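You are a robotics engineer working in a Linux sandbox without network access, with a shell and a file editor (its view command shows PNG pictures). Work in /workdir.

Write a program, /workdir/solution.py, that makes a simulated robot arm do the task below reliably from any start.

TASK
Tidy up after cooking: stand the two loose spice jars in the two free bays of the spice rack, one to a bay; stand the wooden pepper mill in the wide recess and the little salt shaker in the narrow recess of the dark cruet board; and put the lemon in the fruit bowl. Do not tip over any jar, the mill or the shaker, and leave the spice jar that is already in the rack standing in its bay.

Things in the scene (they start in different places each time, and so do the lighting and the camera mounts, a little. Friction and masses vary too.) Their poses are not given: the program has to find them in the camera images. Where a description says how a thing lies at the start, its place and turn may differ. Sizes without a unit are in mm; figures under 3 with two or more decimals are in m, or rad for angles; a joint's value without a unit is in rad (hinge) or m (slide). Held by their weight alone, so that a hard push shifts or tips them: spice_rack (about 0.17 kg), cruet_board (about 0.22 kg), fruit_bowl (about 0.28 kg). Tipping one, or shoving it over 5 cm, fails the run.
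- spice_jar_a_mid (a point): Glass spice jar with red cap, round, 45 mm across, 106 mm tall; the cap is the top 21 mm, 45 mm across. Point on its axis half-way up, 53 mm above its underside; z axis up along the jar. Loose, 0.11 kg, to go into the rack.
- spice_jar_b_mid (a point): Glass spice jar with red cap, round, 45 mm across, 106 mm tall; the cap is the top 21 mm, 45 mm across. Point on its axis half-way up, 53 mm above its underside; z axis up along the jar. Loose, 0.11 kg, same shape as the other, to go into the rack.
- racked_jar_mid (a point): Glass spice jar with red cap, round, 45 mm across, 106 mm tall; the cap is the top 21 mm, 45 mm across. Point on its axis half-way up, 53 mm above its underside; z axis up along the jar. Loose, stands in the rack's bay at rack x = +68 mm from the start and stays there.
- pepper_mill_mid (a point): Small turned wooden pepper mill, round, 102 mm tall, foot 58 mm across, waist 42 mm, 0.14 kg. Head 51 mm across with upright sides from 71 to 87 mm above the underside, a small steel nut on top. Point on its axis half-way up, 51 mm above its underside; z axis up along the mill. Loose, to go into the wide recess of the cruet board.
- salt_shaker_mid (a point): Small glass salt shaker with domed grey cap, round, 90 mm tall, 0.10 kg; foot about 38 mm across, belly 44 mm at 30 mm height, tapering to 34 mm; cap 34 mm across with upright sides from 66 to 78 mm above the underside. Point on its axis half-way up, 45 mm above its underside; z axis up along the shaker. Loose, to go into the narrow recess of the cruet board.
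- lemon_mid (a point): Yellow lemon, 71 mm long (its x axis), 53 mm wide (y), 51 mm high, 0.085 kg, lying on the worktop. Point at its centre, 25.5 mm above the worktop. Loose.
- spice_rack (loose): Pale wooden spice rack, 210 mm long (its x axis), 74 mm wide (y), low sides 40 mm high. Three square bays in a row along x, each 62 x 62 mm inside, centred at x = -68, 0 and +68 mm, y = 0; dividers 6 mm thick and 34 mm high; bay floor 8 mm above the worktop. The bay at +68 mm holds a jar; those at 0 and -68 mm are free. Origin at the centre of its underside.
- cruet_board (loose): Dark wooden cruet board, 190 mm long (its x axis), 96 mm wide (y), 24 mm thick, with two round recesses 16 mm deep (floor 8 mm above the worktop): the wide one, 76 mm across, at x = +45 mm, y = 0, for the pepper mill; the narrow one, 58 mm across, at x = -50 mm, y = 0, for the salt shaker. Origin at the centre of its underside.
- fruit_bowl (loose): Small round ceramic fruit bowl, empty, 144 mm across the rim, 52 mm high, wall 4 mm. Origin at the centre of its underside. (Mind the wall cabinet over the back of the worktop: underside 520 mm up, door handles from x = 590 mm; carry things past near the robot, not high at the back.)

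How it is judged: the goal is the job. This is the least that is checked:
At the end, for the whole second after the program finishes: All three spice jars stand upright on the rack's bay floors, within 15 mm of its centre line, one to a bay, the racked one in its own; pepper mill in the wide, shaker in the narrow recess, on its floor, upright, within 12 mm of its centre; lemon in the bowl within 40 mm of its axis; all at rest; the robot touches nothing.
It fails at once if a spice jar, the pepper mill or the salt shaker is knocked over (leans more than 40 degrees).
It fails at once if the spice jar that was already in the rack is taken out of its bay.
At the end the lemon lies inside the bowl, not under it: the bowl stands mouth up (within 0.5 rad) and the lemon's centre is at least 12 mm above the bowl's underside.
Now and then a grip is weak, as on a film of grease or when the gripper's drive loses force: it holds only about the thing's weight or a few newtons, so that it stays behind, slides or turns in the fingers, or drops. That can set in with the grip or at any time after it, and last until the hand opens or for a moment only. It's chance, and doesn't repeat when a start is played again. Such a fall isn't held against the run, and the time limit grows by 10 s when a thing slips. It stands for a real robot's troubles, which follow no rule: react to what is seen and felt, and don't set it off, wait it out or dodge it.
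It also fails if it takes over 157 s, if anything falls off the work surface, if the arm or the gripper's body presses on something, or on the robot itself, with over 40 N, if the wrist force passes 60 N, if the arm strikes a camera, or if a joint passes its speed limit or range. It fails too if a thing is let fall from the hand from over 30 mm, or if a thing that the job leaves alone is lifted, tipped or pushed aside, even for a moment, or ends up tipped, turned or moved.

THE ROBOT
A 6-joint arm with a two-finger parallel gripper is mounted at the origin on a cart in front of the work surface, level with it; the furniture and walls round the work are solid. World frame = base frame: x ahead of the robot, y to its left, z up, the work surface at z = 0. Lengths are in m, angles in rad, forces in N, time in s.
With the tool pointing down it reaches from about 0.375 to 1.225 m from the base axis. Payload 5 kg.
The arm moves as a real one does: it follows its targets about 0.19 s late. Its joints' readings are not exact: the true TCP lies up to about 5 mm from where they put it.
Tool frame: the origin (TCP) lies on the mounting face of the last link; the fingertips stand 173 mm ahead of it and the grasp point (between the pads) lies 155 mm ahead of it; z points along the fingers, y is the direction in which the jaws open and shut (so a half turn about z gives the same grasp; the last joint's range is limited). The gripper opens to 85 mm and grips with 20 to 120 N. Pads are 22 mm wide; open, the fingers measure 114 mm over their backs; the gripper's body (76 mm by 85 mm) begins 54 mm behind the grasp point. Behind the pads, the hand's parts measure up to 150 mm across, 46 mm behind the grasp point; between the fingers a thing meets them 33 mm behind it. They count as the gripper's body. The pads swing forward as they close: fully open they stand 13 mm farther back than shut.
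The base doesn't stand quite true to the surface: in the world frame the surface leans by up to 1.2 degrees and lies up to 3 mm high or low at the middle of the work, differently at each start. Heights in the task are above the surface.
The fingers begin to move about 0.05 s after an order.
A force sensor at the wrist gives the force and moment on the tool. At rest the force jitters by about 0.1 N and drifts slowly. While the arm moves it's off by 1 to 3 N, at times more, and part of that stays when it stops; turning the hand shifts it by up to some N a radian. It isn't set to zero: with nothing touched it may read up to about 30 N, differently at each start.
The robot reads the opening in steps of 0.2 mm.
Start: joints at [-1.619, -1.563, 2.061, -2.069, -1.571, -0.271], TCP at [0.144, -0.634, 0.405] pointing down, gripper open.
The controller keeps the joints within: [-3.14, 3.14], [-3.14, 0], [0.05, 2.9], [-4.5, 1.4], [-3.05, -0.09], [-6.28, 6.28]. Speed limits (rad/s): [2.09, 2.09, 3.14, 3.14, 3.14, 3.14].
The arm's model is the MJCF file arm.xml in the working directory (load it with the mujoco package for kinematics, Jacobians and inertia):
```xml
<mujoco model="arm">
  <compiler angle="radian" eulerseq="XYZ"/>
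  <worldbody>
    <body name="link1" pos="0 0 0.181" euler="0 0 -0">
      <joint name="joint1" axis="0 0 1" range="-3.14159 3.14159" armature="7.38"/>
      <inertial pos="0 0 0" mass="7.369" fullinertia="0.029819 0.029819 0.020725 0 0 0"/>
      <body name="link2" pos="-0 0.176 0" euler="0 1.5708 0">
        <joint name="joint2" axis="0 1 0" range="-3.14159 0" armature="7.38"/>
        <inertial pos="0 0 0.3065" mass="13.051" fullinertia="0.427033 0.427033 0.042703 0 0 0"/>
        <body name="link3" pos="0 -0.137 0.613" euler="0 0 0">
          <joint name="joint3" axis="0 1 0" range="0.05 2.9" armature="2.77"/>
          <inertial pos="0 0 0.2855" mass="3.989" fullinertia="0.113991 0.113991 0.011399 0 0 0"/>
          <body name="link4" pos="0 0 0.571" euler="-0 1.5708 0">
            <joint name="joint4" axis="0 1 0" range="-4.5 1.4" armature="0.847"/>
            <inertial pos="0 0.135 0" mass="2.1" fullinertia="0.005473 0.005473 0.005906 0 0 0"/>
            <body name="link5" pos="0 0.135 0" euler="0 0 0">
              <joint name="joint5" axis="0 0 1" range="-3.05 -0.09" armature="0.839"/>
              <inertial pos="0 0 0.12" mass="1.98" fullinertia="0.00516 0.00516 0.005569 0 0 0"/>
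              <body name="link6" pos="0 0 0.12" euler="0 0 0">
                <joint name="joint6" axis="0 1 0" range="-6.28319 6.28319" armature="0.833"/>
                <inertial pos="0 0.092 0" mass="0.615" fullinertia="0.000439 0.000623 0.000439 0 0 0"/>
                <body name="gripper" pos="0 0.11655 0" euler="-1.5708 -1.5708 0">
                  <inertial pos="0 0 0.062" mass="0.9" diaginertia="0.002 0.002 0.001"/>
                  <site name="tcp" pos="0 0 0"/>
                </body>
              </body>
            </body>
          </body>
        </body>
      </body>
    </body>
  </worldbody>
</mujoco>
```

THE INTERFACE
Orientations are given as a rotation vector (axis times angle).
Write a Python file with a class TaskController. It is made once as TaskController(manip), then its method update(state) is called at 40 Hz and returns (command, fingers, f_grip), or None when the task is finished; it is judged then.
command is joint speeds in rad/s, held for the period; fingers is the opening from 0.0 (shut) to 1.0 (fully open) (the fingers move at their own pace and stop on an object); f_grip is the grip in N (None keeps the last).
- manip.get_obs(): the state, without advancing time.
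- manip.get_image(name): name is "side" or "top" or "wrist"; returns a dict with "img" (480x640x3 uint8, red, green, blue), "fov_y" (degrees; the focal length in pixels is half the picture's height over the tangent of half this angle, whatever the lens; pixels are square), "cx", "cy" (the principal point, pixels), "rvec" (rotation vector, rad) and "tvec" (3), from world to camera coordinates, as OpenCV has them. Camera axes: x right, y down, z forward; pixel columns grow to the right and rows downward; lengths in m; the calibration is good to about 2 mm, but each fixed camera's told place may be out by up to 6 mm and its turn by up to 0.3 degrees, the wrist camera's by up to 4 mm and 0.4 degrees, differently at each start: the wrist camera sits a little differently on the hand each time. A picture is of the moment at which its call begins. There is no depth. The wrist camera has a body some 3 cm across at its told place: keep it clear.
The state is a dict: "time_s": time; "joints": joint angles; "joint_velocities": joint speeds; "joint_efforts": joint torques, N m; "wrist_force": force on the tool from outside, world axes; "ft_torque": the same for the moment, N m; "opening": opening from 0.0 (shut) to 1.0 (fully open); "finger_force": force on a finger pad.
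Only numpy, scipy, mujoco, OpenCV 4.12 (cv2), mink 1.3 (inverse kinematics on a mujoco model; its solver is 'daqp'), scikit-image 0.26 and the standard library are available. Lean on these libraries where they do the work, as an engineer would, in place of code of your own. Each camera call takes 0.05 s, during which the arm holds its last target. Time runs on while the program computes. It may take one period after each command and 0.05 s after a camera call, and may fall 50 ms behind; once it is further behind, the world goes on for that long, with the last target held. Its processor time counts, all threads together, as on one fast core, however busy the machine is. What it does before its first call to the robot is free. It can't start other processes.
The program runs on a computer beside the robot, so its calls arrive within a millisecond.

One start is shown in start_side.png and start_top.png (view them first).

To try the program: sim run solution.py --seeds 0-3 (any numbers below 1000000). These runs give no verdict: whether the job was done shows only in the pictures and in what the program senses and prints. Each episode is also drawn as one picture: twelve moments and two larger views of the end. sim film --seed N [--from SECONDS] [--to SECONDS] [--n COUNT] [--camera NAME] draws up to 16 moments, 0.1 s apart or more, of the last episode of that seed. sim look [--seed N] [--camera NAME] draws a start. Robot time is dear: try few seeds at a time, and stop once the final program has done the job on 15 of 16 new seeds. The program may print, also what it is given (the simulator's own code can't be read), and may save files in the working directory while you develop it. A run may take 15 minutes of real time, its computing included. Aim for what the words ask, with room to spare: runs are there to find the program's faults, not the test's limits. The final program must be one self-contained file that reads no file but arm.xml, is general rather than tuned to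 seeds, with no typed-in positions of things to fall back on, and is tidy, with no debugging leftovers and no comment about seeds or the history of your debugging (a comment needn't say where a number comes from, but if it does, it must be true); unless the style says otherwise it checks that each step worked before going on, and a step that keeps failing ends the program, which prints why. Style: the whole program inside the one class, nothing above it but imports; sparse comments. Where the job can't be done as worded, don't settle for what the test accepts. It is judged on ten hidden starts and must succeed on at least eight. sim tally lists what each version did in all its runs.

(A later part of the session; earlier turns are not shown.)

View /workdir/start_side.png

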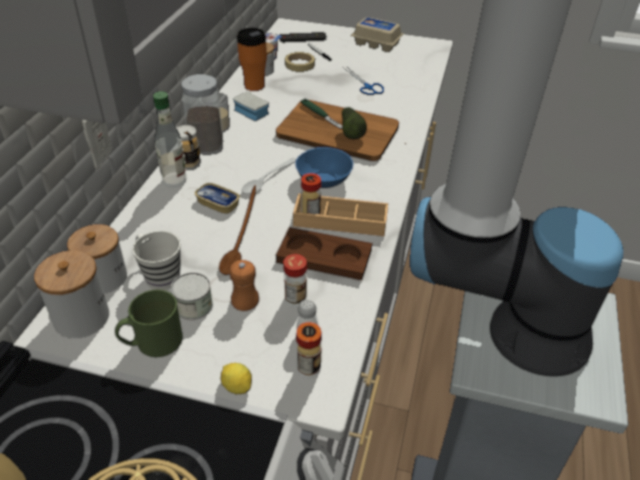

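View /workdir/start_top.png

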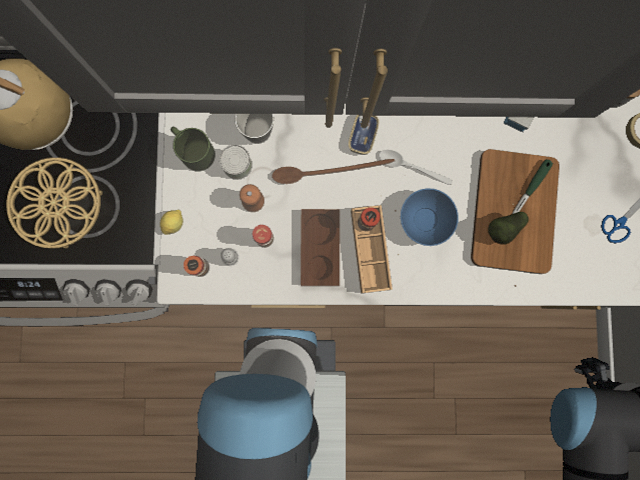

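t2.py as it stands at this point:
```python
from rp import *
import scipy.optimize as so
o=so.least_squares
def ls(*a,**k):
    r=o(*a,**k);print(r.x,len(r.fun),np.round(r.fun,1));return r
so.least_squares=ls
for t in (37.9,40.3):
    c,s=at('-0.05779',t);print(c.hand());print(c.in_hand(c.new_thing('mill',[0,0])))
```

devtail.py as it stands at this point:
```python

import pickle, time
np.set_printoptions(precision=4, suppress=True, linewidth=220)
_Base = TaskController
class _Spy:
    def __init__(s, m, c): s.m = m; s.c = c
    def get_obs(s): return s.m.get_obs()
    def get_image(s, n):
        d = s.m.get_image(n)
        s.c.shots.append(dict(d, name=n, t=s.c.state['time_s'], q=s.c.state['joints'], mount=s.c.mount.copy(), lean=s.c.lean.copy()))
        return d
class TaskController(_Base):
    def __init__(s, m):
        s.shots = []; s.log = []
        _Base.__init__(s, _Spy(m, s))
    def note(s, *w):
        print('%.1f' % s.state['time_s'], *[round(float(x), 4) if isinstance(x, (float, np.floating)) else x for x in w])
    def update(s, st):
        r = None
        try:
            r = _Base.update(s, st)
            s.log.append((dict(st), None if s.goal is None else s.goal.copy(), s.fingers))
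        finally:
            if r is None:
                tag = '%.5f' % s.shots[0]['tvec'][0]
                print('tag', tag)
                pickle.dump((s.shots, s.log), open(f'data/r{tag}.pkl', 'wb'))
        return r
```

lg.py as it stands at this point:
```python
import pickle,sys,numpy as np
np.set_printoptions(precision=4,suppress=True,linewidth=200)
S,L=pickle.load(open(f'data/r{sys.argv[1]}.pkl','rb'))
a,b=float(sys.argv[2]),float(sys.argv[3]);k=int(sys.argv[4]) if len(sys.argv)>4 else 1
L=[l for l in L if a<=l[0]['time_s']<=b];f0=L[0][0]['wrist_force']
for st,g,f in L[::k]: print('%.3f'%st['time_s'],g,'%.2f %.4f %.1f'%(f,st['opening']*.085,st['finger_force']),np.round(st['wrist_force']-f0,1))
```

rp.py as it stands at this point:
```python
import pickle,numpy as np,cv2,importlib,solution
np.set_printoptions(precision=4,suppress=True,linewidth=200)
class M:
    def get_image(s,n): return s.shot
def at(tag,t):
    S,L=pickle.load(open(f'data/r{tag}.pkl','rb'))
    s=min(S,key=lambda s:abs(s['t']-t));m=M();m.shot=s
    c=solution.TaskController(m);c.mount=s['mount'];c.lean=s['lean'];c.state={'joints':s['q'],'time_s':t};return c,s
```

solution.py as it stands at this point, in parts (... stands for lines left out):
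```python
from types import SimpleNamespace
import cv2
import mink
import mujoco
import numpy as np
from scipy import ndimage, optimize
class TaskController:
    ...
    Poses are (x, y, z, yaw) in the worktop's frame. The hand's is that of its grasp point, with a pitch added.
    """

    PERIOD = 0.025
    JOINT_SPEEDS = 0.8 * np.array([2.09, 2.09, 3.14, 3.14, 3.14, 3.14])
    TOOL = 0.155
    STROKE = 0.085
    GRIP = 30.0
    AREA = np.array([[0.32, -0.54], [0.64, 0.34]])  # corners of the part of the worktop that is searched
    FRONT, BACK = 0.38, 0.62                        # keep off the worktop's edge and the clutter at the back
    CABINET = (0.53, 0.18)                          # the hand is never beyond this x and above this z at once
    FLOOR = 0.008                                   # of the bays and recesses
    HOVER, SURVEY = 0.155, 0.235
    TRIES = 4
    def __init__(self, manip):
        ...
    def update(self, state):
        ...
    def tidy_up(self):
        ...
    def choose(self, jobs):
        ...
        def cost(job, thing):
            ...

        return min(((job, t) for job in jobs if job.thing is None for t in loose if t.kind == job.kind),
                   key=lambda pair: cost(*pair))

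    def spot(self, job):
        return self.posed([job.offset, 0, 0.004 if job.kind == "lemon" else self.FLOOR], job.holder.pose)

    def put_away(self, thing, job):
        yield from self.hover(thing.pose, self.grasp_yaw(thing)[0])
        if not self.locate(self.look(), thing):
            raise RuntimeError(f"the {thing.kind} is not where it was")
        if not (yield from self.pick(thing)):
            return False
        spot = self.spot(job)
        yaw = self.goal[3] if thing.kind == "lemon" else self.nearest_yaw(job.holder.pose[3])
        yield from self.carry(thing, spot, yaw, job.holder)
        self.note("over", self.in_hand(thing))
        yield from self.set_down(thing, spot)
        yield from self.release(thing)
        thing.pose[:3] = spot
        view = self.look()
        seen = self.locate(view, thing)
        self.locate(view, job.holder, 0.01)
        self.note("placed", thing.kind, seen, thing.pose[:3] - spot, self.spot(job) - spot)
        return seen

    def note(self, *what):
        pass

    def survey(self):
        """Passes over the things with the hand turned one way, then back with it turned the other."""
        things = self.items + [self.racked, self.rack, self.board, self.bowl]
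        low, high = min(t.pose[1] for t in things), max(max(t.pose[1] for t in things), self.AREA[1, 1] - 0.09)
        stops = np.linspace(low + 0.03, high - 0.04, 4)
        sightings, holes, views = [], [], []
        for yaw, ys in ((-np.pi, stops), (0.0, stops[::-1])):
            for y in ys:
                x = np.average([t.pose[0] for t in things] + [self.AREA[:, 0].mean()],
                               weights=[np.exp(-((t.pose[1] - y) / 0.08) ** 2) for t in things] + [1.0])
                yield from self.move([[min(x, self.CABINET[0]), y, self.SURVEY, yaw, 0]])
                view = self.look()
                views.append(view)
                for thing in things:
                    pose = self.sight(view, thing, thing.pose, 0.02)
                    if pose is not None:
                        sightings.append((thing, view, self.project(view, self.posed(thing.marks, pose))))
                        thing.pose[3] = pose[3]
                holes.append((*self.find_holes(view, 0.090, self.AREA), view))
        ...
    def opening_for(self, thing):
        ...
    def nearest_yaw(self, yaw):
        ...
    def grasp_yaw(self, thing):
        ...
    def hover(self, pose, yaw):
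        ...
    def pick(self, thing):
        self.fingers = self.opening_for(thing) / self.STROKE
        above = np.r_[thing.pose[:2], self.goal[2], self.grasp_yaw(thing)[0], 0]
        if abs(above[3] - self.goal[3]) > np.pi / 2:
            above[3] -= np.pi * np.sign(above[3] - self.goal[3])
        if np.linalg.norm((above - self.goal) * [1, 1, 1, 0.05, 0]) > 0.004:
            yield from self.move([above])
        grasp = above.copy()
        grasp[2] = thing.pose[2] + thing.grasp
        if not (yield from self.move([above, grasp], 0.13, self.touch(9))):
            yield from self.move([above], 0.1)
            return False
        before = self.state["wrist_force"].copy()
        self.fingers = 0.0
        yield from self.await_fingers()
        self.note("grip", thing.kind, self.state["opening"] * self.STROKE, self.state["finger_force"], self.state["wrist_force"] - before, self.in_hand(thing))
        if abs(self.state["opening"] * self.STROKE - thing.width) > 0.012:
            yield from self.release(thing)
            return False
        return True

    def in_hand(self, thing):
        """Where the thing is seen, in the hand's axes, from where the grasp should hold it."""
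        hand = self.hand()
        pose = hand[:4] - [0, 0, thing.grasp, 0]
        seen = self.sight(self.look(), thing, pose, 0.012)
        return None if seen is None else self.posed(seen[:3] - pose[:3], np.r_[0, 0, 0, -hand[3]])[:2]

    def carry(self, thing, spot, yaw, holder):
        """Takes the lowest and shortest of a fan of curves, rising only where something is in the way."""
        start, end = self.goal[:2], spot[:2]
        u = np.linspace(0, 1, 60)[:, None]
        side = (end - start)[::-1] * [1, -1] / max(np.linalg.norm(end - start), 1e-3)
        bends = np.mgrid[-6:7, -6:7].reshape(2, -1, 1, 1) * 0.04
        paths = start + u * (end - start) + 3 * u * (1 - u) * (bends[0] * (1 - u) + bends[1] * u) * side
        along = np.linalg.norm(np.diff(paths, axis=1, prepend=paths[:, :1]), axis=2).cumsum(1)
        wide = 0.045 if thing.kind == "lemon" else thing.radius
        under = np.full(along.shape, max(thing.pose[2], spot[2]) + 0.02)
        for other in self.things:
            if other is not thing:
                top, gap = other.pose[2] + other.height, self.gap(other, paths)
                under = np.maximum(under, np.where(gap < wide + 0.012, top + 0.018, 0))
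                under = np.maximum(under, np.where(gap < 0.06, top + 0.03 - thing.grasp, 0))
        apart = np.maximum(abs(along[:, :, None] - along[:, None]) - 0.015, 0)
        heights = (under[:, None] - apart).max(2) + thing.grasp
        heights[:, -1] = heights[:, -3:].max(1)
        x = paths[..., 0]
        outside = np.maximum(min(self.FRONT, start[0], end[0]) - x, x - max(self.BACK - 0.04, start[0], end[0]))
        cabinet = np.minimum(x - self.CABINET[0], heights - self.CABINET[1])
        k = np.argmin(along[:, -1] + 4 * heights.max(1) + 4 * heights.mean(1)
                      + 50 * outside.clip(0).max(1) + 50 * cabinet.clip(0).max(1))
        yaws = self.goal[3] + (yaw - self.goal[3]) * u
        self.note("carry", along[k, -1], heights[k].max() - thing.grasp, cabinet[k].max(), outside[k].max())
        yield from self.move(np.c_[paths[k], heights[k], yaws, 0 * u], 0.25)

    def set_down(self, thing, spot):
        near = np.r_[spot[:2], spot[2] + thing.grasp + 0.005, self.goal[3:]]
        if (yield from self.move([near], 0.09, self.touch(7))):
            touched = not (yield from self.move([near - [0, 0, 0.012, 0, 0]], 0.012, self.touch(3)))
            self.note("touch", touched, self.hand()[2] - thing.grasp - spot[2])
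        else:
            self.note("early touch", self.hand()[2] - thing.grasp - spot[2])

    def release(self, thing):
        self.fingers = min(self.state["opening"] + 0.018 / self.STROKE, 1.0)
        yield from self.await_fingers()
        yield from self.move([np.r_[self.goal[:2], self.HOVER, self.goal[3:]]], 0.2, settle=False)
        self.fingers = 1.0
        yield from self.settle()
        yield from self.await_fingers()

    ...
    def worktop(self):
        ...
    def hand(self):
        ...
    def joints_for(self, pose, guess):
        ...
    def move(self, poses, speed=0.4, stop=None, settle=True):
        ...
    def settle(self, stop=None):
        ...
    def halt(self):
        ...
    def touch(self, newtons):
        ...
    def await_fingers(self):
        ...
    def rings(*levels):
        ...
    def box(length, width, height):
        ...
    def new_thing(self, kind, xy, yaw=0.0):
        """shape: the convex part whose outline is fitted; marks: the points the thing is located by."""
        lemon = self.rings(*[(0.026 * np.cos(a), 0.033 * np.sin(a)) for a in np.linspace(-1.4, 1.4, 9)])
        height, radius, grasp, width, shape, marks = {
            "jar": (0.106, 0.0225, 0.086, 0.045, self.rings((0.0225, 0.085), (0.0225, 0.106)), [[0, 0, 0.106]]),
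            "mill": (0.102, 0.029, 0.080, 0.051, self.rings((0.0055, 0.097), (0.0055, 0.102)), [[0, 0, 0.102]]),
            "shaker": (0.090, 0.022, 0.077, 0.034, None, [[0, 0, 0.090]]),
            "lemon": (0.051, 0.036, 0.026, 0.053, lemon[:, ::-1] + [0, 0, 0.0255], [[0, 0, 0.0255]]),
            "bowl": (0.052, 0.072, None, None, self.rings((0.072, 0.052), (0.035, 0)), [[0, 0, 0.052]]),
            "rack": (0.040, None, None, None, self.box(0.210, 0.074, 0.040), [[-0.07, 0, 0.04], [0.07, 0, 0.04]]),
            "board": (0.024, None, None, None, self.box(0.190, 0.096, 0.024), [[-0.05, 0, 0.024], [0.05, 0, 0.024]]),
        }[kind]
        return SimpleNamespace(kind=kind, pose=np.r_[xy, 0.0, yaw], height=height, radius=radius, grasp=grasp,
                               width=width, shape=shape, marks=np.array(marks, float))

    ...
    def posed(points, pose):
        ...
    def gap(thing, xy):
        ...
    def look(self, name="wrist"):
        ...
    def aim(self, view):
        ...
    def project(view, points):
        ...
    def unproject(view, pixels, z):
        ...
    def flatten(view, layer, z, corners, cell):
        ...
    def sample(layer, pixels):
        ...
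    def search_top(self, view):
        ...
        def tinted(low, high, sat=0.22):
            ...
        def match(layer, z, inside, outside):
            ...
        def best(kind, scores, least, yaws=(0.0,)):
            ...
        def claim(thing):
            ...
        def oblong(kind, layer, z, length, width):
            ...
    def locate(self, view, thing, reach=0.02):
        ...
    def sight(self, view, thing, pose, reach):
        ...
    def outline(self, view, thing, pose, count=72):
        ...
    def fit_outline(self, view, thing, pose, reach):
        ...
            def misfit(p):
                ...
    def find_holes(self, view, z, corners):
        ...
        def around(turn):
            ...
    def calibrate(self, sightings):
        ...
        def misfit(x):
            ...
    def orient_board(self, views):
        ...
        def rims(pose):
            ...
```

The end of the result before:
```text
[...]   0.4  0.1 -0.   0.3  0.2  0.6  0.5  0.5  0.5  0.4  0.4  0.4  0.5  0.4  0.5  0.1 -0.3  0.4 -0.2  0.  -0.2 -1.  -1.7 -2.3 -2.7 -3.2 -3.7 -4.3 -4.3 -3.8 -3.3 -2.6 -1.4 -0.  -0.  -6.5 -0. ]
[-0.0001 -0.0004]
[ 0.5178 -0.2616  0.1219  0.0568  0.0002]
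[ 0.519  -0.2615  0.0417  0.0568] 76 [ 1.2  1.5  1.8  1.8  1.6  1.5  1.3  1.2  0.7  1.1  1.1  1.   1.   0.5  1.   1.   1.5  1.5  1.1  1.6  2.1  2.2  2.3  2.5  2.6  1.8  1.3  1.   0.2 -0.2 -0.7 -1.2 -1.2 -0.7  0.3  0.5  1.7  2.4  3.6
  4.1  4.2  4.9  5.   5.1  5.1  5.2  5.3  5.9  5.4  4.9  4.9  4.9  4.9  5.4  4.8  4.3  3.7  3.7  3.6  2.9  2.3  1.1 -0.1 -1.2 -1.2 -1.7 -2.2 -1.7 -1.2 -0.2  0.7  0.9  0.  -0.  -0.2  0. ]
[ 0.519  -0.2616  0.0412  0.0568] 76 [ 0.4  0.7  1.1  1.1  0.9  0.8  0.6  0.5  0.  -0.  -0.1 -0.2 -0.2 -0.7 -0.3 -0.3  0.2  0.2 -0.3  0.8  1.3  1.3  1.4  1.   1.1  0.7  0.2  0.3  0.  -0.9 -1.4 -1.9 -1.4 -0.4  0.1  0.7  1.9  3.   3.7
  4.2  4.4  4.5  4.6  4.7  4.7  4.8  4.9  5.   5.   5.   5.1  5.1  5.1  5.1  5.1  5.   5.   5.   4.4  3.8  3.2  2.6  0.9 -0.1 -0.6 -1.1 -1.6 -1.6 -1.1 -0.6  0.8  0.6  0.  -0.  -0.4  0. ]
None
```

```bash
cd /workdir; cat > ed1.py <<'E'
import re
s=open('solution.py').read()
def between(a,b,new):
    global s
    i=s.index(a);j=s.index(b,i);s=s[:i]+new+s[j:]
s=s.replace("self.rings((0.0055, 0.097), (0.0055, 0.102)), [[0, 0, 0.102]]","self.rings((0.0057, 0.099), (0.0035, 0.102)), [[0, 0, 0.100]]")
s=s.replace("GRIP = 30.0","GRIP = 25.0")
between("    def put_away","    def note",'''    def put_away(self, thing, job):
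        """One attempt. Whatever happens, the hand ends up empty and the thing's pose is known."""
        yield from self.hover(thing.pose, self.grasp_yaw(thing)[0])
        if not self.locate(self.look(), thing):
            yield from self.find(thing)
            return self.in_place(thing, job)
        origin, spot = thing.pose[:3].copy(), self.spot(job)
        if not (yield from self.pick(thing)):
            return False
        yaw = self.goal[3] if thing.kind == "lemon" else self.nearest_yaw(job.holder.pose[3])
        if not (yield from self.deliver(thing, spot, yaw)) and self.holding(thing):
            print(f"The {thing.kind} did not go in; taking it back.")
            if not (yield from self.deliver(thing, origin, yaw)) and self.holding(thing):
                raise RuntimeError(f"nowhere to set the {thing.kind} down")
        if not self.holding(thing):
            print(f"The {thing.kind} slipped out of the hand.")
            thing.pose[:2] = self.goal[:2]
        yield from self.release()
        view = self.look()
        self.locate(view, job.holder, 0.01)
        if not self.locate(view, thing):
            yield from self.find(thing)
        self.note("placed", thing.kind, thing.pose[:3] - self.spot(job))
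        return self.in_place(thing, job)

    def in_place(self, thing, job):
        return np.linalg.norm(thing.pose[:2] - self.spot(job)[:2]) < (0.025 if thing.kind == "lemon" else 0.006)

    def find(self, thing):
        yield from self.move([np.r_[min(self.goal[0], 0.5), self.goal[1], self.SURVEY, 0, 0]])
        self.look(), self.look("side")
        yield from self.move([[0.3, -0.55, self.SURVEY, 0, 0]])
        self.look("top"), self.look("side")
        raise RuntimeError(f"the {thing.kind} is lost")

''')
between("        before = self.state","    def carry",'''        self.fingers = 0.0
        yield from self.await_fingers()
        if abs(self.state["opening"] * self.STROKE - thing.width) < 0.012:
            thing.seat = thing.slid = 0.0
            seen = self.watch(thing)
            thing.seat, thing.slid = thing.slid, 0.0
            self.note("grip", thing.kind, self.state["opening"] * self.STROKE, self.state["finger_force"], seen, thing.seat)
            yield from self.move([grasp + [0, 0, 0.012, 0, 0]], 0.06)
            seen = self.watch(thing)
            self.note("lift", seen, thing.slid, self.state["finger_force"])
            if self.holding(thing) and thing.slid < 0.004:
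                return True
            print(f"The {thing.kind} did not come up with the hand; gripping again.")
            yield from self.move([grasp], 0.015, self.touch(3))
        yield from self.release()
        return False

    def holding(self, thing):
        return self.state["opening"] * self.STROKE > 0.6 * thing.width

    def watch(self, thing):
        """Measures how far the thing has slid down in the fingers. False if it cannot be seen there."""
        hand, view = self.hand(), self.look()
        eye = self.posed(-view.shift @ view.turn - hand[:3], [0, 0, 0, -hand[3]])
        for guess in sorted(np.arange(0, 0.04, 0.009), key=lambda s: abs(s - thing.slid)):
            pose = np.r_[hand[:2], hand[2] - thing.grasp - guess, thing.pose[3] if thing.kind == "lemon" else 0]
            seen = self.sight(view, thing, pose, 0.007)
            if seen is not None:
                ahead, aside, _ = self.posed(seen[:3] - pose[:3], [0, 0, 0, -hand[3]])
                more = ahead / (eye[0] - ahead) * (eye[2] + thing.grasp + guess - thing.marks[0, 2])
                if abs(more) < 0.009 and abs(aside) < 0.005:
                    thing.slid = guess + more - thing.seat
                    return True
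        return False

    def deliver(self, thing, spot, yaw):
        """Carries the thing to a spot and lowers it by touch. True if it then rests there."""
        if not (yield from self.carry(thing, spot, yaw)):
            return False
        seen = self.watch(thing)
        self.note("over", seen, thing.slid, self.state["finger_force"])
        landing = np.r_[spot[:2], spot[2] + thing.grasp + thing.slid, self.goal[3:]]
        up = np.array([0, 0, 1.0, 0, 0])
        if (yield from self.move([landing + 0.007 * up], 0.03, self.touch(5), settle=False)):
            yield from self.move([landing - (0.006 + np.clip(thing.slid, 0, 0.006)) * up], 0.012, self.touch(3.5))
        seen = self.watch(thing)
        clear = self.hand()[2] - thing.grasp - thing.slid - spot[2]
        self.note("down", seen, thing.slid, clear, self.state["finger_force"])
        thing.pose[:3] = spot
        return clear < (0.02 if thing.kind == "lemon" else 0.009)

''')
s=s.replace("def carry(self, thing, spot, yaw, holder):","def carry(self, thing, spot, yaw):")
between("        under = np.full","        apart =",'''        under = np.full(along.shape, 0.035)
        for other in self.things:
            if other is not thing:
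                top, gap = other.pose[2] + other.height, self.gap(other, paths)
                under = np.maximum(under, np.where(gap < wide + 0.012, top + 0.028, 0))
                under = np.maximum(under, np.where(gap < 0.06, top + 0.035 - thing.grasp, 0))
''')
s=s.replace("heights = (under[:, None] - apart).max(2) + thing.grasp\n        heights[:, -1] = heights[:, -3:].max(1)\n","heights = (under[:, None] - apart).max(2) + thing.grasp + max(thing.slid, 0)\n")
between("        yield from self.move(np.c_[paths[k]","        self.fingers = min(self.state",'''        return (yield from self.move(np.c_[paths[k], heights[k], yaws, 0 * u], 0.22, lambda: not self.holding(thing)))

    def release(self):
''')
s=s.replace("yield from self.move([np.r_[self.goal[:2], self.HOVER, self.goal[3:]]], 0.2, settle=False)","yield from self.move([np.r_[self.goal[:2], max(self.HOVER, self.goal[2]), self.goal[3:]]], 0.2, settle=False)")
open('solution.py','w').write(s)
d=open('devtail.py').read()
d=d.replace("""            if r is None:
                tag = '%.5f' % s.shots[0]['tvec'][0]
                print('tag', tag)
                pickle.dump((s.shots, s.log), open(f'data/r{tag}.pkl', 'wb'))
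""","""            if s.f is None:
                tag = '%.5f' % s.shots[0]['tvec'][0]
                print('tag', tag)
                s.f = open(f'data/r{tag}.pkl', 'wb')
            pickle.dump((s.shots, s.log), s.f); s.f.flush(); s.shots = []; s.log = []
""").replace("s.shots = []; s.log = []\n        _Base","s.shots = []; s.log = []; s.f = None\n        _Base")
open('devtail.py','w').write(d)
open('ld.py','w').write('''import pickle
def load(tag):
    f=open(f'data/r{tag}.pkl','rb');S=[];L=[]
    while 1:
        try: a,b=pickle.load(f)
        except Exception: return S,L
        S+=a;L+=b
''')
for f in ('lg.py','sh.py','rp.py'):
    t=open(f).read();t='from ld import load\n'+t.replace("pickle.load(open(f'data/r{sys.argv[1]}.pkl','rb'))","load(sys.argv[1])").replace("pickle.load(open(f'data/r{tag}.pkl','rb'))","load(tag)");open(f,'w').write(t)
E
python ed1.py; cat > t2.py <<'E'
from rp import *
for k,ts in dict(jar=(16.9,19.6,27.1,30.7),mill=(37.9,40.3),shaker=(47.2,50.3),lemon=(57.4,59.2)).items():
  for t in ts:
    c,s=at('-0.05779',t);th=c.new_thing(k,[0,0]);th.seat=th.slid=0;print(k,c.watch(th),th.slid)
E
python t2.py; df -h . | tail -1; cat solution.py devtail.py > dev.py; time sim run dev.py --seeds 1-6 | grep -v -e locate -e rims
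```

```text
jar True -0.0005458663194690082
jar True -0.0005009880286171446
jar True -0.00043698631448557055
jar True -0.0004065736814432272
mill True -0.0008099399812616048
mill True 0.000487141346107773
shaker True -0.0002732732674154652
shaker True -0.00035032430883798
lemon True -0.0025956499765772746
lemon True -0.002377740504557708
/dev/vda        252G  2.1G   80G   3% /
seed 1: ran (78.57 s, 0.37 s of it while the program computed)
  peaks (forces smoothed over 0.04 s; joint_speed as a share of its limit): {'wrist_N': 24.43, 'joint_speed': 0.63}
  printed:
    tag -0.06559
    12.9 cal 0.6135 [-0.0011 -0.0015 -0.0027 -0.0018  0.0022  0.0005] [-0.0013  0.0094  0.0001] [0.04, 0.0, 0.02, 0.43, 0.48, 0.01, 0.01, 0.0]
    16.8 grip mill 0.0494 26.4852 True -0.0007
    17.5 lift True -0.0003 26.2164
    17.5 carry 0.5834 0.134 0.0001 -0.0271
    21.4 over True -0.0001 26.2078
    24.0 down True 0.0 0.0005 26.4347
    25.5 placed mill [ 0.0009 -0.0005  0.    ]
    29.5 grip shaker 0.0322 24.7571 True -0.0003
    30.3 lift True 0.0 24.8485
    30.3 carry 0.6111 0.08 -0.0805 -0.0192
    34.0 over True -0.0 24.8612
    36.7 down True -0.0 0.0001 25.635
    38.2 placed shaker [-0.0003  0.0009  0.    ]
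    41.6 grip jar 0.0436 26.0314 True -0.0005
    42.3 lift True 0.012 5.2925
    The jar did not come up with the hand; gripping again.
    46.9 grip jar 0.0436 26.0259 True -0.0003
    47.7 lift True -0.0 25.7777
    47.7 carry 0.2315 0.068 -0.026 -0.014
    49.6 over True -0.0 25.782
    52.7 down True -0.0001 0.0007 25.9802
    54.2 placed jar [-0.0004 -0.      0.    ]
    57.4 grip jar 0.0436 25.951 True -0.0006
    58.2 lift True 0.0001 25.7804
    58.2 carry 0.2992 0.0801 -0.0655 -0.0494
    60.6 over True 0.0064 30.3563
    63.5 down True 0.0064 0.0004 30.663
    65.0 placed jar [0.0003 0.0006 0.    ]
    69.2 grip lemon 0.0501 23.0191 True -0.0011
    70.0 lift True -0.0003 26.0995
    70.0 carry 0.2061 0.08 -0.0784 -0.0449
    71.8 over True -0.001 26.1168
    75.4 down True 0.0005 0.0007 26.2714
    77.2 placed lemon [-0.0004  0.0008  0.    ]
    All five things were seen in their places.
seed 2: ran (79.35 s, 0.47 s of it while the program computed)
  peaks (forces smoothed over 0.04 s; joint_speed as a share of its limit): {'wrist_N': 17.72, 'joint_speed': 0.63}
  printed:
    tag -0.05501
    13.1 cal 0.4086 [0.0005 0.0029 0.0033 0.0009 0.0036 0.0008] [ 0.0085  0.0037 -0.0005] [0.01, 0.02, 0.53, 0.53, 0.54, 0.53, 0.01, 0.0]
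    17.6 grip lemon 0.0503 23.9385 True -0.0028
    18.4 lift True 0.0006 26.1361
    18.4 carry 0.6589 0.1346 -0.0241 -0.0319
    22.7 over True 0.0007 26.1646
    26.6 down True 0.001 -0.0025 26.4721
    28.4 placed lemon [-0.0001 -0.      0.    ]
    32.3 grip shaker 0.0328 24.2455 True -0.0003
    33.0 lift True 0.0 24.3221
    33.0 carry 0.3178 0.068 -0.0683 -0.058
    35.6 over True -0.0001 24.3348
    38.4 down True -0.0001 -0.0012 24.8748
    40.0 placed shaker [0.     0.0016 0.    ]
    43.6 grip mill 0.0496 25.3122 True -0.0008
    44.4 lift True 0.0 26.2112
    44.4 carry 0.5026 0.069 -0.032 0.003
    47.6 over True 0.0001 26.2476
    50.3 down True 0.0 -0.0005 26.4689
    51.9 placed mill [ 0.0002 -0.0004  0.    ]
    54.9 grip jar 0.0436 25.8124 True -0.0006
    55.7 lift True 0.0001 25.6183
    55.7 carry 0.1042 0.0681 -0.0339 -0.0807
    57.2 over True -0.0 25.647
    60.4 down True 0.0001 -0.0007 25.75
    61.9 placed jar [ 0.     -0.0002  0.    ]
    65.0 grip jar 0.0436 25.9015 True -0.0006
    65.7 lift True 0.0128 10.8742
    The jar did not come up with the hand; gripping again.
    70.4 grip jar 0.0436 25.7754 True -0.0007
    71.1 lift True 0.0001 25.6361
    71.1 carry 0.2454 0.0681 -0.085 -0.0175
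    73.2 over True 0.0001 25.651
    76.5 down True -0.0002 -0.0015 25.8471
    78.0 placed jar [0.0009 0.0002 0.    ]
    All five things were seen in their places.
seed 3: ran (73.93 s, 0.41 s of it while the program computed)
  peaks (forces smoothed over 0.04 s; joint_speed as a share of its limit): {'wrist_N': 21.61, 'joint_speed': 0.63}
  printed:
    tag -0.06379
    13.1 cal 0.5829 [-0.001  -0.0006 -0.0015  0.0005  0.0003  0.0002] [ 0.0049 -0.02   -0.0002] [0.01, 0.0, 0.1, 0.55, 0.33, 0.02, 0.03, 0.0]
    16.7 grip mill 0.0496 24.9695 True -0.0006
    17.5 lift True 0.0 26.193
    17.5 carry 0.4534 0.08 -0.02 -0.0208
    20.6 over True -0.0 26.209
    23.2 down True 0.0001 0.0002 26.4024
    24.7 placed mill [ 0.0011 -0.0006  0.    ]
    28.8 grip shaker 0.0324 24.4989 True 0.0003
    29.6 lift True -0.0 24.7986
    29.6 carry 0.6481 0.134 -0.1057 -0.0003
    33.8 over True -0.0 24.8151
    36.1 down True 0.0028 0.0004 27.7195
    37.7 placed shaker [ 0.0003 -0.0007  0.    ]
    41.2 grip jar 0.0436 25.7653 True 0.0001
    41.9 lift True -0.0 25.6224
    41.9 carry 0.2607 0.068 -0.0942 -0.029
    44.0 over True 0.0001 25.6104
    47.2 down True -0.0008 0.0006 23.9723
    48.7 placed jar [-0.      0.0005  0.    ]
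    52.0 grip jar 0.0436 26.3191 True -0.0001
    52.8 lift True 0.0 26.1002
    52.8 carry 0.3901 0.068 -0.0496 -0.0094
    55.4 over True -0.0 26.1056
    58.6 down True 0.0001 0.0 26.3123
    60.1 placed jar [0. 0. 0.]
    64.2 grip lemon 0.0501 23.6926 True -0.0021
    64.9 lift True -0.0001 26.1042
    64.9 carry 0.3009 0.08 -0.074 -0.0482
    67.2 over True -0.0001 26.1233
    70.8 down True 0.0008 0.0004 26.2958
    72.6 placed lemon [-0.0002  0.      0.    ]
    All five things were seen in their places.
seed 4: ran (72.28 s, 0.43 s of it while the program computed)
  peaks (forces smoothed over 0.04 s; joint_speed as a share of its limit): {'wrist_N': 16.69, 'joint_speed': 0.63}
  printed:
    tag -0.06302
    13.0 cal 0.6988 [-0.0015  0.001  -0.0037  0.0003 -0.0001 -0.0001] [-0.0054  0.0054  0.0002] [0.01, 0.01, 0.22, 0.18, 0.02, 0.36, 0.02, 0.0]
    17.6 grip lemon 0.0503 23.7348 True -0.0006
    18.3 lift True 0.0004 26.1133
    18.3 carry 0.6425 0.1344 -0.0593 -0.0574
    22.5 over True 0.0008 26.1462
    26.3 down True 0.001 -0.0005 26.4179
    28.1 placed lemon [-0.0008 -0.0002  0.    ]
    31.6 grip shaker 0.0331 24.038 True 0.0003
    32.3 lift True -0.0 24.1088
    32.3 carry 0.3159 0.072 -0.031 -0.0187
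    34.7 over True -0.0001 24.1187
    37.3 down True -0.0001 0.0006 24.9084
    38.8 placed shaker [0.001  0.0008 0.    ]
    42.4 grip mill 0.0496 25.2353 True -0.0008
    43.1 lift True 0.0 26.2078
    43.1 carry 0.4386 0.134 -0.0471 0.0
    46.4 over True -0.0002 26.2276
    49.1 down True -0.0001 -0.0007 26.4237
    50.7 placed mill [ 0.0009 -0.0003  0.    ]
    53.8 grip jar 0.0436 25.7105 True -0.0002
    54.5 lift True -0.0002 25.6138
    54.5 carry 0.1053 0.068 -0.079 -0.0614
    56.1 over True -0.0001 25.6122
    59.2 down True -0.0001 0.0 25.8246
    60.8 placed jar [-0.0003 -0.0006  0.    ]
    63.7 grip jar 0.0436 25.3536 True -0.0005
    64.4 lift True -0.0002 25.5756
    64.4 carry 0.1952 0.068 -0.1036 -0.0039
    66.2 over True -0.0001 25.5917
    69.4 down True -0.0001 0.0001 25.6399
    70.9 placed jar [0.     0.0002 0.    ]
    All five things were seen in their places.
seed 5: ran (74.59 s, 0.32 s of it while the program computed)
  peaks (forces smoothed over 0.04 s; joint_speed as a share of its limit): {'wrist_N': 22.89, 'joint_speed': 0.63}
  printed:
    tag -0.06300
    13.1 cal 0.5286 [ 0.0003  0.0024  0.0037  0.001  -0.0022  0.    ] [ 0.0154  0.0022 -0.0017] [0.0, 0.0, 0.05, 0.66, 0.47, 0.01, 0.0, 0.0]
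    16.8 grip jar 0.0436 25.7378 True -0.0003
    17.6 lift True 0.0 25.6171
    17.6 carry 0.4711 0.08 -0.0302 -0.0757
    20.8 over True 0.0 25.6362
    24.0 down True 0.0001 -0.0003 25.5751
    25.5 placed jar [0.0014 0.0003 0.    ]
    29.2 grip jar 0.0436 25.6764 True 0.0
    29.9 lift True 0.0 25.6015
    29.9 carry 0.4838 0.08 -0.1102 -0.0072
    33.0 over True 0.0002 25.6192
    36.2 down True 0.0001 -0.0004 25.6952
    37.7 placed jar [0.0006 0.0002 0.    ]
    42.3 grip lemon 0.0501 23.475 True 0.0008
    43.1 lift True -0.0013 26.0941
    43.1 carry 0.5419 0.13 -0.024 -0.0003
    46.9 over True -0.001 26.1278
    50.6 down True 0.0003 -0.0 26.2793
    52.4 placed lemon [-0.0006  0.0001  0.    ]
    56.1 grip mill 0.0496 24.9359 True -0.0009
    56.8 lift True 0.0 26.2014
    56.8 carry 0.2185 0.052 -0.048 -0.0795
    58.7 over True 0.001 27.1414
    61.3 down True -0.0001 0.0004 27.7469
    62.9 placed mill [-0.0004 -0.0001  0.    ]
    66.1 grip shaker 0.0324 24.5979 True 0.0003
    66.8 lift True -0.0 24.6509
    66.8 carry 0.2763 0.052 -0.1036 -0.0262
    69.0 over True 0.0001 24.6602
    71.7 down True 0.0001 -0.0006 25.5737
    73.2 placed shaker [0.0011 0.0005 0.    ]
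    All five things were seen in their places.
seed 6: ran (73.44 s, 0.39 s of it while the program computed)
  peaks (forces smoothed over 0.04 s; joint_speed as a share of its limit): {'wrist_N': 16.85, 'joint_speed': 0.63}
  printed:
    tag -0.08975
    13.0 cal 0.8068 [-0.0007 -0.0001 -0.0006  0.0016  0.0012 -0.0008] [0.0037 0.0057 0.0041] [0.02, 0.02, 0.01, 0.04, 0.28, 0.0, 0.01, 0.0]
    16.6 grip jar 0.0436 25.8494 True -0.0001
    17.3 lift True 0.0001 25.6424
    17.3 carry 0.409 0.0681 -0.0912 -0.0014
    20.1 over True 0.0 25.6636
    23.2 down True -0.0001 0.001 25.9397
    24.7 placed jar [0.0001 0.0007 0.    ]
    28.5 grip jar 0.0436 25.5255 True -0.0002
    29.2 lift True 0.0 25.5692
    29.2 carry 0.4618 0.08 -0.0255 -0.0642
    32.3 over True 0.0001 25.5876
    35.4 down True -0.0001 0.0011 25.769
    36.9 placed jar [ 0.0003 -0.0003  0.    ]
    40.8 grip mill 0.0494 26.5628 True -0.0004
    41.5 lift True -0.0001 26.2067
    41.5 carry 0.2729 0.052 -0.048 -0.0639
    43.6 over True -0.0001 26.235
    46.2 down True -0.0001 0.0005 26.4688
    47.7 placed mill [ 0.0007 -0.0002  0.    ]
    51.6 grip lemon 0.0489 24.5702 True -0.0015
    52.3 lift True 0.0001 26.0255
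    52.3 carry 0.5538 0.0801 -0.0739 -0.0169
    55.7 over True 0.0029 25.9894
    59.1 down True 0.0035 0.0018 26.3281
    60.9 placed lemon [0.0031 0.0039 0.    ]
    64.7 grip shaker 0.0324 24.6657 True -0.0003
    65.4 lift True 0.0 24.8032
    65.4 carry 0.3476 0.052 -0.1283 -0.0074
    67.9 over True -0.0 24.8124
    70.5 down True -0.0 0.0001 25.344
    72.1 placed shaker [-0.      0.0012  0.    ]
    All five things were seen in their places.
seed 1 drawn, picture: /workdir/pics/film_20_1.png
seed 2 drawn, picture: /workdir/pics/film_20_2.png
seed 3 drawn, picture: /workdir/pics/film_20_3.png
seed 4 drawn, picture: /workdir/pics/film_20_4.png
seed 5 drawn, picture: /workdir/pics/film_20_5.png
seed 6 drawn, picture: /workdir/pics/film_20_6.png
6 run

real	5m13.663s
user	0m0.045s
sys	0m0.004s
```

```bash
cd /workdir; cat > ff.py <<'E'
import sys,numpy as np
from ld import load
for tag in sys.argv[1:]:
    S,L=load(tag);print(tag);prev=None
    for st,g,f in L:
        if f==0 and prev is not None and prev>0 and abs(st['finger_force']-prev)>1.2: print('  %.2f z%.3f open %.4f F %.1f->%.1f'%(st['time_s'],g[2],st['opening']*.085,prev,st['finger_force']))
        prev=st['finger_force'] if f==0 else None
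E
python ff.py -0.06559 -0.05501 -0.06379 -0.06300 -0.08975; python lg.py -0.06559 58.2 60.6 2; python - <<'E'
from ld import load
import cv2,numpy as np
o=[]
for tag in ('-0.06302','-0.08975'):
    S,L=load(tag);o.append(np.hstack([S[i]['img'] for i in (3,4,5)]))
cv2.imwrite('m.png',np.vstack(o)[...,::-1])
E
```

View /workdir/m.png

```text
-0.06559
  16.72 z0.080 open 0.0494 F 10.7->26.4
  29.47 z0.077 open 0.0322 F 27.6->24.6
  36.39 z0.085 open 0.0322 F 25.0->26.4
  41.74 z0.089 open 0.0440 F 26.0->10.7
  41.77 z0.091 open 0.0441 F 10.7->7.0
  57.37 z0.086 open 0.0436 F 28.2->25.9
  58.24 z0.098 open 0.0440 F 25.8->12.8
  58.27 z0.099 open 0.0440 F 12.8->9.9
  58.34 z0.104 open 0.0434 F 8.8->31.5
  69.12 z0.026 open 0.0503 F 1.3->22.3
  69.42 z0.031 open 0.0499 F 24.1->25.3
-0.05501
  17.52 z0.026 open 0.0505 F 0.9->23.4
  32.23 z0.077 open 0.0328 F 0.6->25.2
  43.55 z0.080 open 0.0496 F 19.3->25.4
  54.88 z0.086 open 0.0436 F 27.1->25.8
  64.90 z0.086 open 0.0436 F 27.1->25.9
  65.15 z0.090 open 0.0440 F 25.4->14.3
  65.17 z0.092 open 0.0440 F 14.3->11.9
  66.60 z0.086 open 0.0440 F 13.0->11.6
  70.33 z0.086 open 0.0436 F 27.2->25.8
-0.06379
  16.68 z0.080 open 0.0496 F 22.6->24.8
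  28.78 z0.077 open 0.0324 F 26.9->24.4
  34.51 z0.110 open 0.0324 F 24.8->15.7
  34.53 z0.110 open 0.0317 F 15.7->27.4
  41.11 z0.086 open 0.0436 F 27.1->25.7
  51.93 z0.086 open 0.0436 F 28.6->26.3
  64.08 z0.026 open 0.0503 F 0.4->23.1
-0.06300
  16.79 z0.086 open 0.0436 F 27.2->25.7
  29.12 z0.086 open 0.0436 F 28.1->25.7
  42.24 z0.026 open 0.0503 F 0.9->23.0
  56.02 z0.080 open 0.0496 F 17.9->24.6
  66.02 z0.077 open 0.0326 F 0.0->27.6
  66.04 z0.077 open 0.0324 F 27.6->24.5
  71.37 z0.084 open 0.0324 F 24.7->26.0
-0.08975
  16.54 z0.086 open 0.0436 F 28.0->25.8
  28.42 z0.086 open 0.0436 F 27.3->25.5
  40.69 z0.080 open 0.0494 F 10.9->26.6
  51.49 z0.026 open 0.0490 F 1.2->23.5
  64.62 z0.077 open 0.0324 F 27.2->24.6
58.242 [0.4645 0.0978 0.0982 0.     0.    ] 0.00 0.0440 12.8 [0. 0. 0.]
58.292 [0.4645 0.0978 0.1    0.     0.    ] 0.00 0.0440 9.4 [-0.1 -0.1  0.3]
58.342 [0.4645 0.0978 0.1042 0.     0.    ] 0.00 0.0434 31.5 [-0.1  0.2 -1.2]
58.392 [0.4645 0.0978 0.1109 0.     0.    ] 0.00 0.0434 30.3 [ 0.3  0.  -0.4]
58.442 [0.4645 0.0978 0.1199 0.     0.    ] 0.00 0.0434 30.3 [-0.3 -0.  -0.1]
58.492 [0.4645 0.0978 0.1305 0.     0.    ] 0.00 0.0434 30.3 [-1.3 -0.5 -0.6]
58.542 [0.4645 0.0978 0.1414 0.     0.    ] 0.00 0.0434 30.3 [ 0.3 -0.4 -0.4]
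58.592 [0.4645 0.0978 0.1522 0.     0.    ] 0.00 0.0434 30.3 [ 2.1  0.1 -0.8]
58.642 [0.4642 0.0954 0.162  0.0009 0.    ] 0.00 0.0434 30.3 [ 0.5 -1.6  0.8]
58.692 [0.4632 0.0868 0.166  0.0042 0.    ] 0.00 0.0434 30.3 [-0.2 -1.2  0.5]
58.742 [0.462  0.0761 0.1661 0.0084 0.    ] 0.00 0.0434 30.3 [0.5 0.3 2.3]
58.792 [0.4607 0.0653 0.1661 0.0125 0.    ] 0.00 0.0434 30.3 [-0.4  1.9  2.1]
58.842 [0.4594 0.0545 0.1661 0.0167 0.    ] 0.00 0.0434 30.4 [1.1 1.8 0.7]
58.892 [0.4581 0.0438 0.1661 0.0209 0.    ] 0.00 0.0434 30.4 [1.3 2.  0.6]
58.942 [0.4569 0.033  0.1661 0.025  0.    ] 0.00 0.0434 30.4 [-0.   2.2  2.2]
58.992 [0.4556 0.0222 0.1661 0.0292 0.    ] 0.00 0.0434 30.4 [-0.4 -0.3 -0.2]
59.042 [0.4543 0.0115 0.1661 0.0333 0.    ] 0.00 0.0434 30.4 [-0.1 -0.2 -0.1]
59.092 [0.453  0.0007 0.1661 0.0375 0.    ] 0.00 0.0434 30.4 [-0.7 -1.4 -0. ]
59.142 [ 0.4518 -0.01    0.1661  0.0417  0.    ] 0.00 0.0434 30.4 [1.1 0.3 0.8]
59.192 [ 0.4505 -0.0208  0.1661  0.0458  0.    ] 0.00 0.0434 30.4 [ 2.1 -0.8  0.2]
59.242 [ 0.4492 -0.0316  0.1661  0.05    0.    ] 0.00 0.0434 30.4 [-1.4  1.6 -0.6]
59.292 [ 0.448  -0.0423  0.1661  0.0541  0.    ] 0.00 0.0434 30.4 [0.6 1.3 0.1]
59.342 [ 0.4467 -0.0531  0.1661  0.0583  0.    ] 0.00 0.0434 30.4 [-0.9 -0.2  1.3]
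59.392 [ 0.4454 -0.0639  0.1661  0.0625  0.    ] 0.00 0.0434 30.4 [-1.2 -1.4  1.2]
59.442 [ 0.4441 -0.0746  0.1661  0.0666  0.    ] 0.00 0.0434 30.4 [-0.3 -1.4  0.2]
59.492 [ 0.4429 -0.0854  0.1661  0.0708  0.    ] 0.00 0.0434 30.4 [0.8 0.5 0.8]
59.542 [ 0.4416 -0.0961  0.1661  0.0749  0.    ] 0.00 0.0434 30.4 [0.8 0.9 0.1]
59.592 [ 0.4403 -0.1069  0.1661  0.0791  0.    ] 0.00 0.0434 30.4 [0.8 0.9 0.7]
59.642 [ 0.439  -0.1177  0.1661  0.0833  0.    ] 0.00 0.0434 30.4 [0.8 1.8 0.8]
59.692 [ 0.4378 -0.1284  0.1661  0.0874  0.    ] 0.00 0.0434 30.4 [-0.9  1.5  0.3]
59.742 [ 0.4365 -0.1391  0.1659  0.0915  0.    ] 0.00 0.0434 30.4 [0.3 1.6 0.6]
59.792 [ 0.4354 -0.1482  0.1616  0.095   0.    ] 0.00 0.0434 30.4 [-0.1 -0.6 -0.3]
59.842 [ 0.4344 -0.1567  0.1556  0.0983  0.    ] 0.00 0.0434 30.4 [-2.   0.7  1. ]
59.892 [ 0.4332 -0.1671  0.1541  0.1023  0.    ] 0.00 0.0434 30.4 [-0.1  0.3  1. ]
59.942 [ 0.432  -0.1776  0.1541  0.1064  0.    ] 0.00 0.0434 30.4 [ 0.4 -1.1 -0.1]
59.992 [ 0.4309 -0.1866  0.1541  0.1099  0.    ] 0.00 0.0434 30.4 [ 0.7 -0.5 -0.6]
60.042 [ 0.4301 -0.1932  0.1541  0.1124  0.    ] 0.00 0.0434 30.4 [-0.5 -0.4 -0.1]
60.092 [ 0.4296 -0.1973  0.1541  0.114   0.    ] 0.00 0.0434 30.4 [-0.4  0.1  0. ]
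60.142 [ 0.4294 -0.1991  0.1541  0.1147  0.    ] 0.00 0.0434 30.4 [-1.1 -0.9 -1.8]
60.192 [ 0.4294 -0.1993  0.1541  0.1148  0.    ] 0.00 0.0434 30.4 [-0.2 -1.5  0. ]
60.242 [ 0.4294 -0.1993  0.1541  0.1148  0.    ] 0.00 0.0434 30.4 [-1.2 -1.8  1.1]
60.292 [ 0.4294 -0.1993  0.1541  0.1148  0.    ] 0.00 0.0434 30.4 [-0.  -1.5 -0.2]
60.342 [ 0.4294 -0.1993  0.1541  0.1148  0.    ] 0.00 0.0434 30.4 [ 0.9 -0.8 -0.2]
60.392 [ 0.4294 -0.1993  0.1541  0.1148  0.    ] 0.00 0.0434 30.4 [ 0.2 -0.7 -0.3]
60.442 [ 0.4294 -0.1993  0.1541  0.1148  0.    ] 0.00 0.0434 30.4 [-0.4 -0.8 -0.2]
60.492 [ 0.4294 -0.1993  0.1541  0.1148  0.    ] 0.00 0.0434 30.4 [-0.1 -0.9 -0. ]
60.542 [ 0.4294 -0.1993  0.1541  0.1148  0.    ] 0.00 0.0434 30.4 [-0.2 -0.2  0.1]
60.592 [ 0.4294 -0.1993  0.1541  0.1148  0.    ] 0.00 0.0434 30.4 [-0.2 -0.1  0.1]
```

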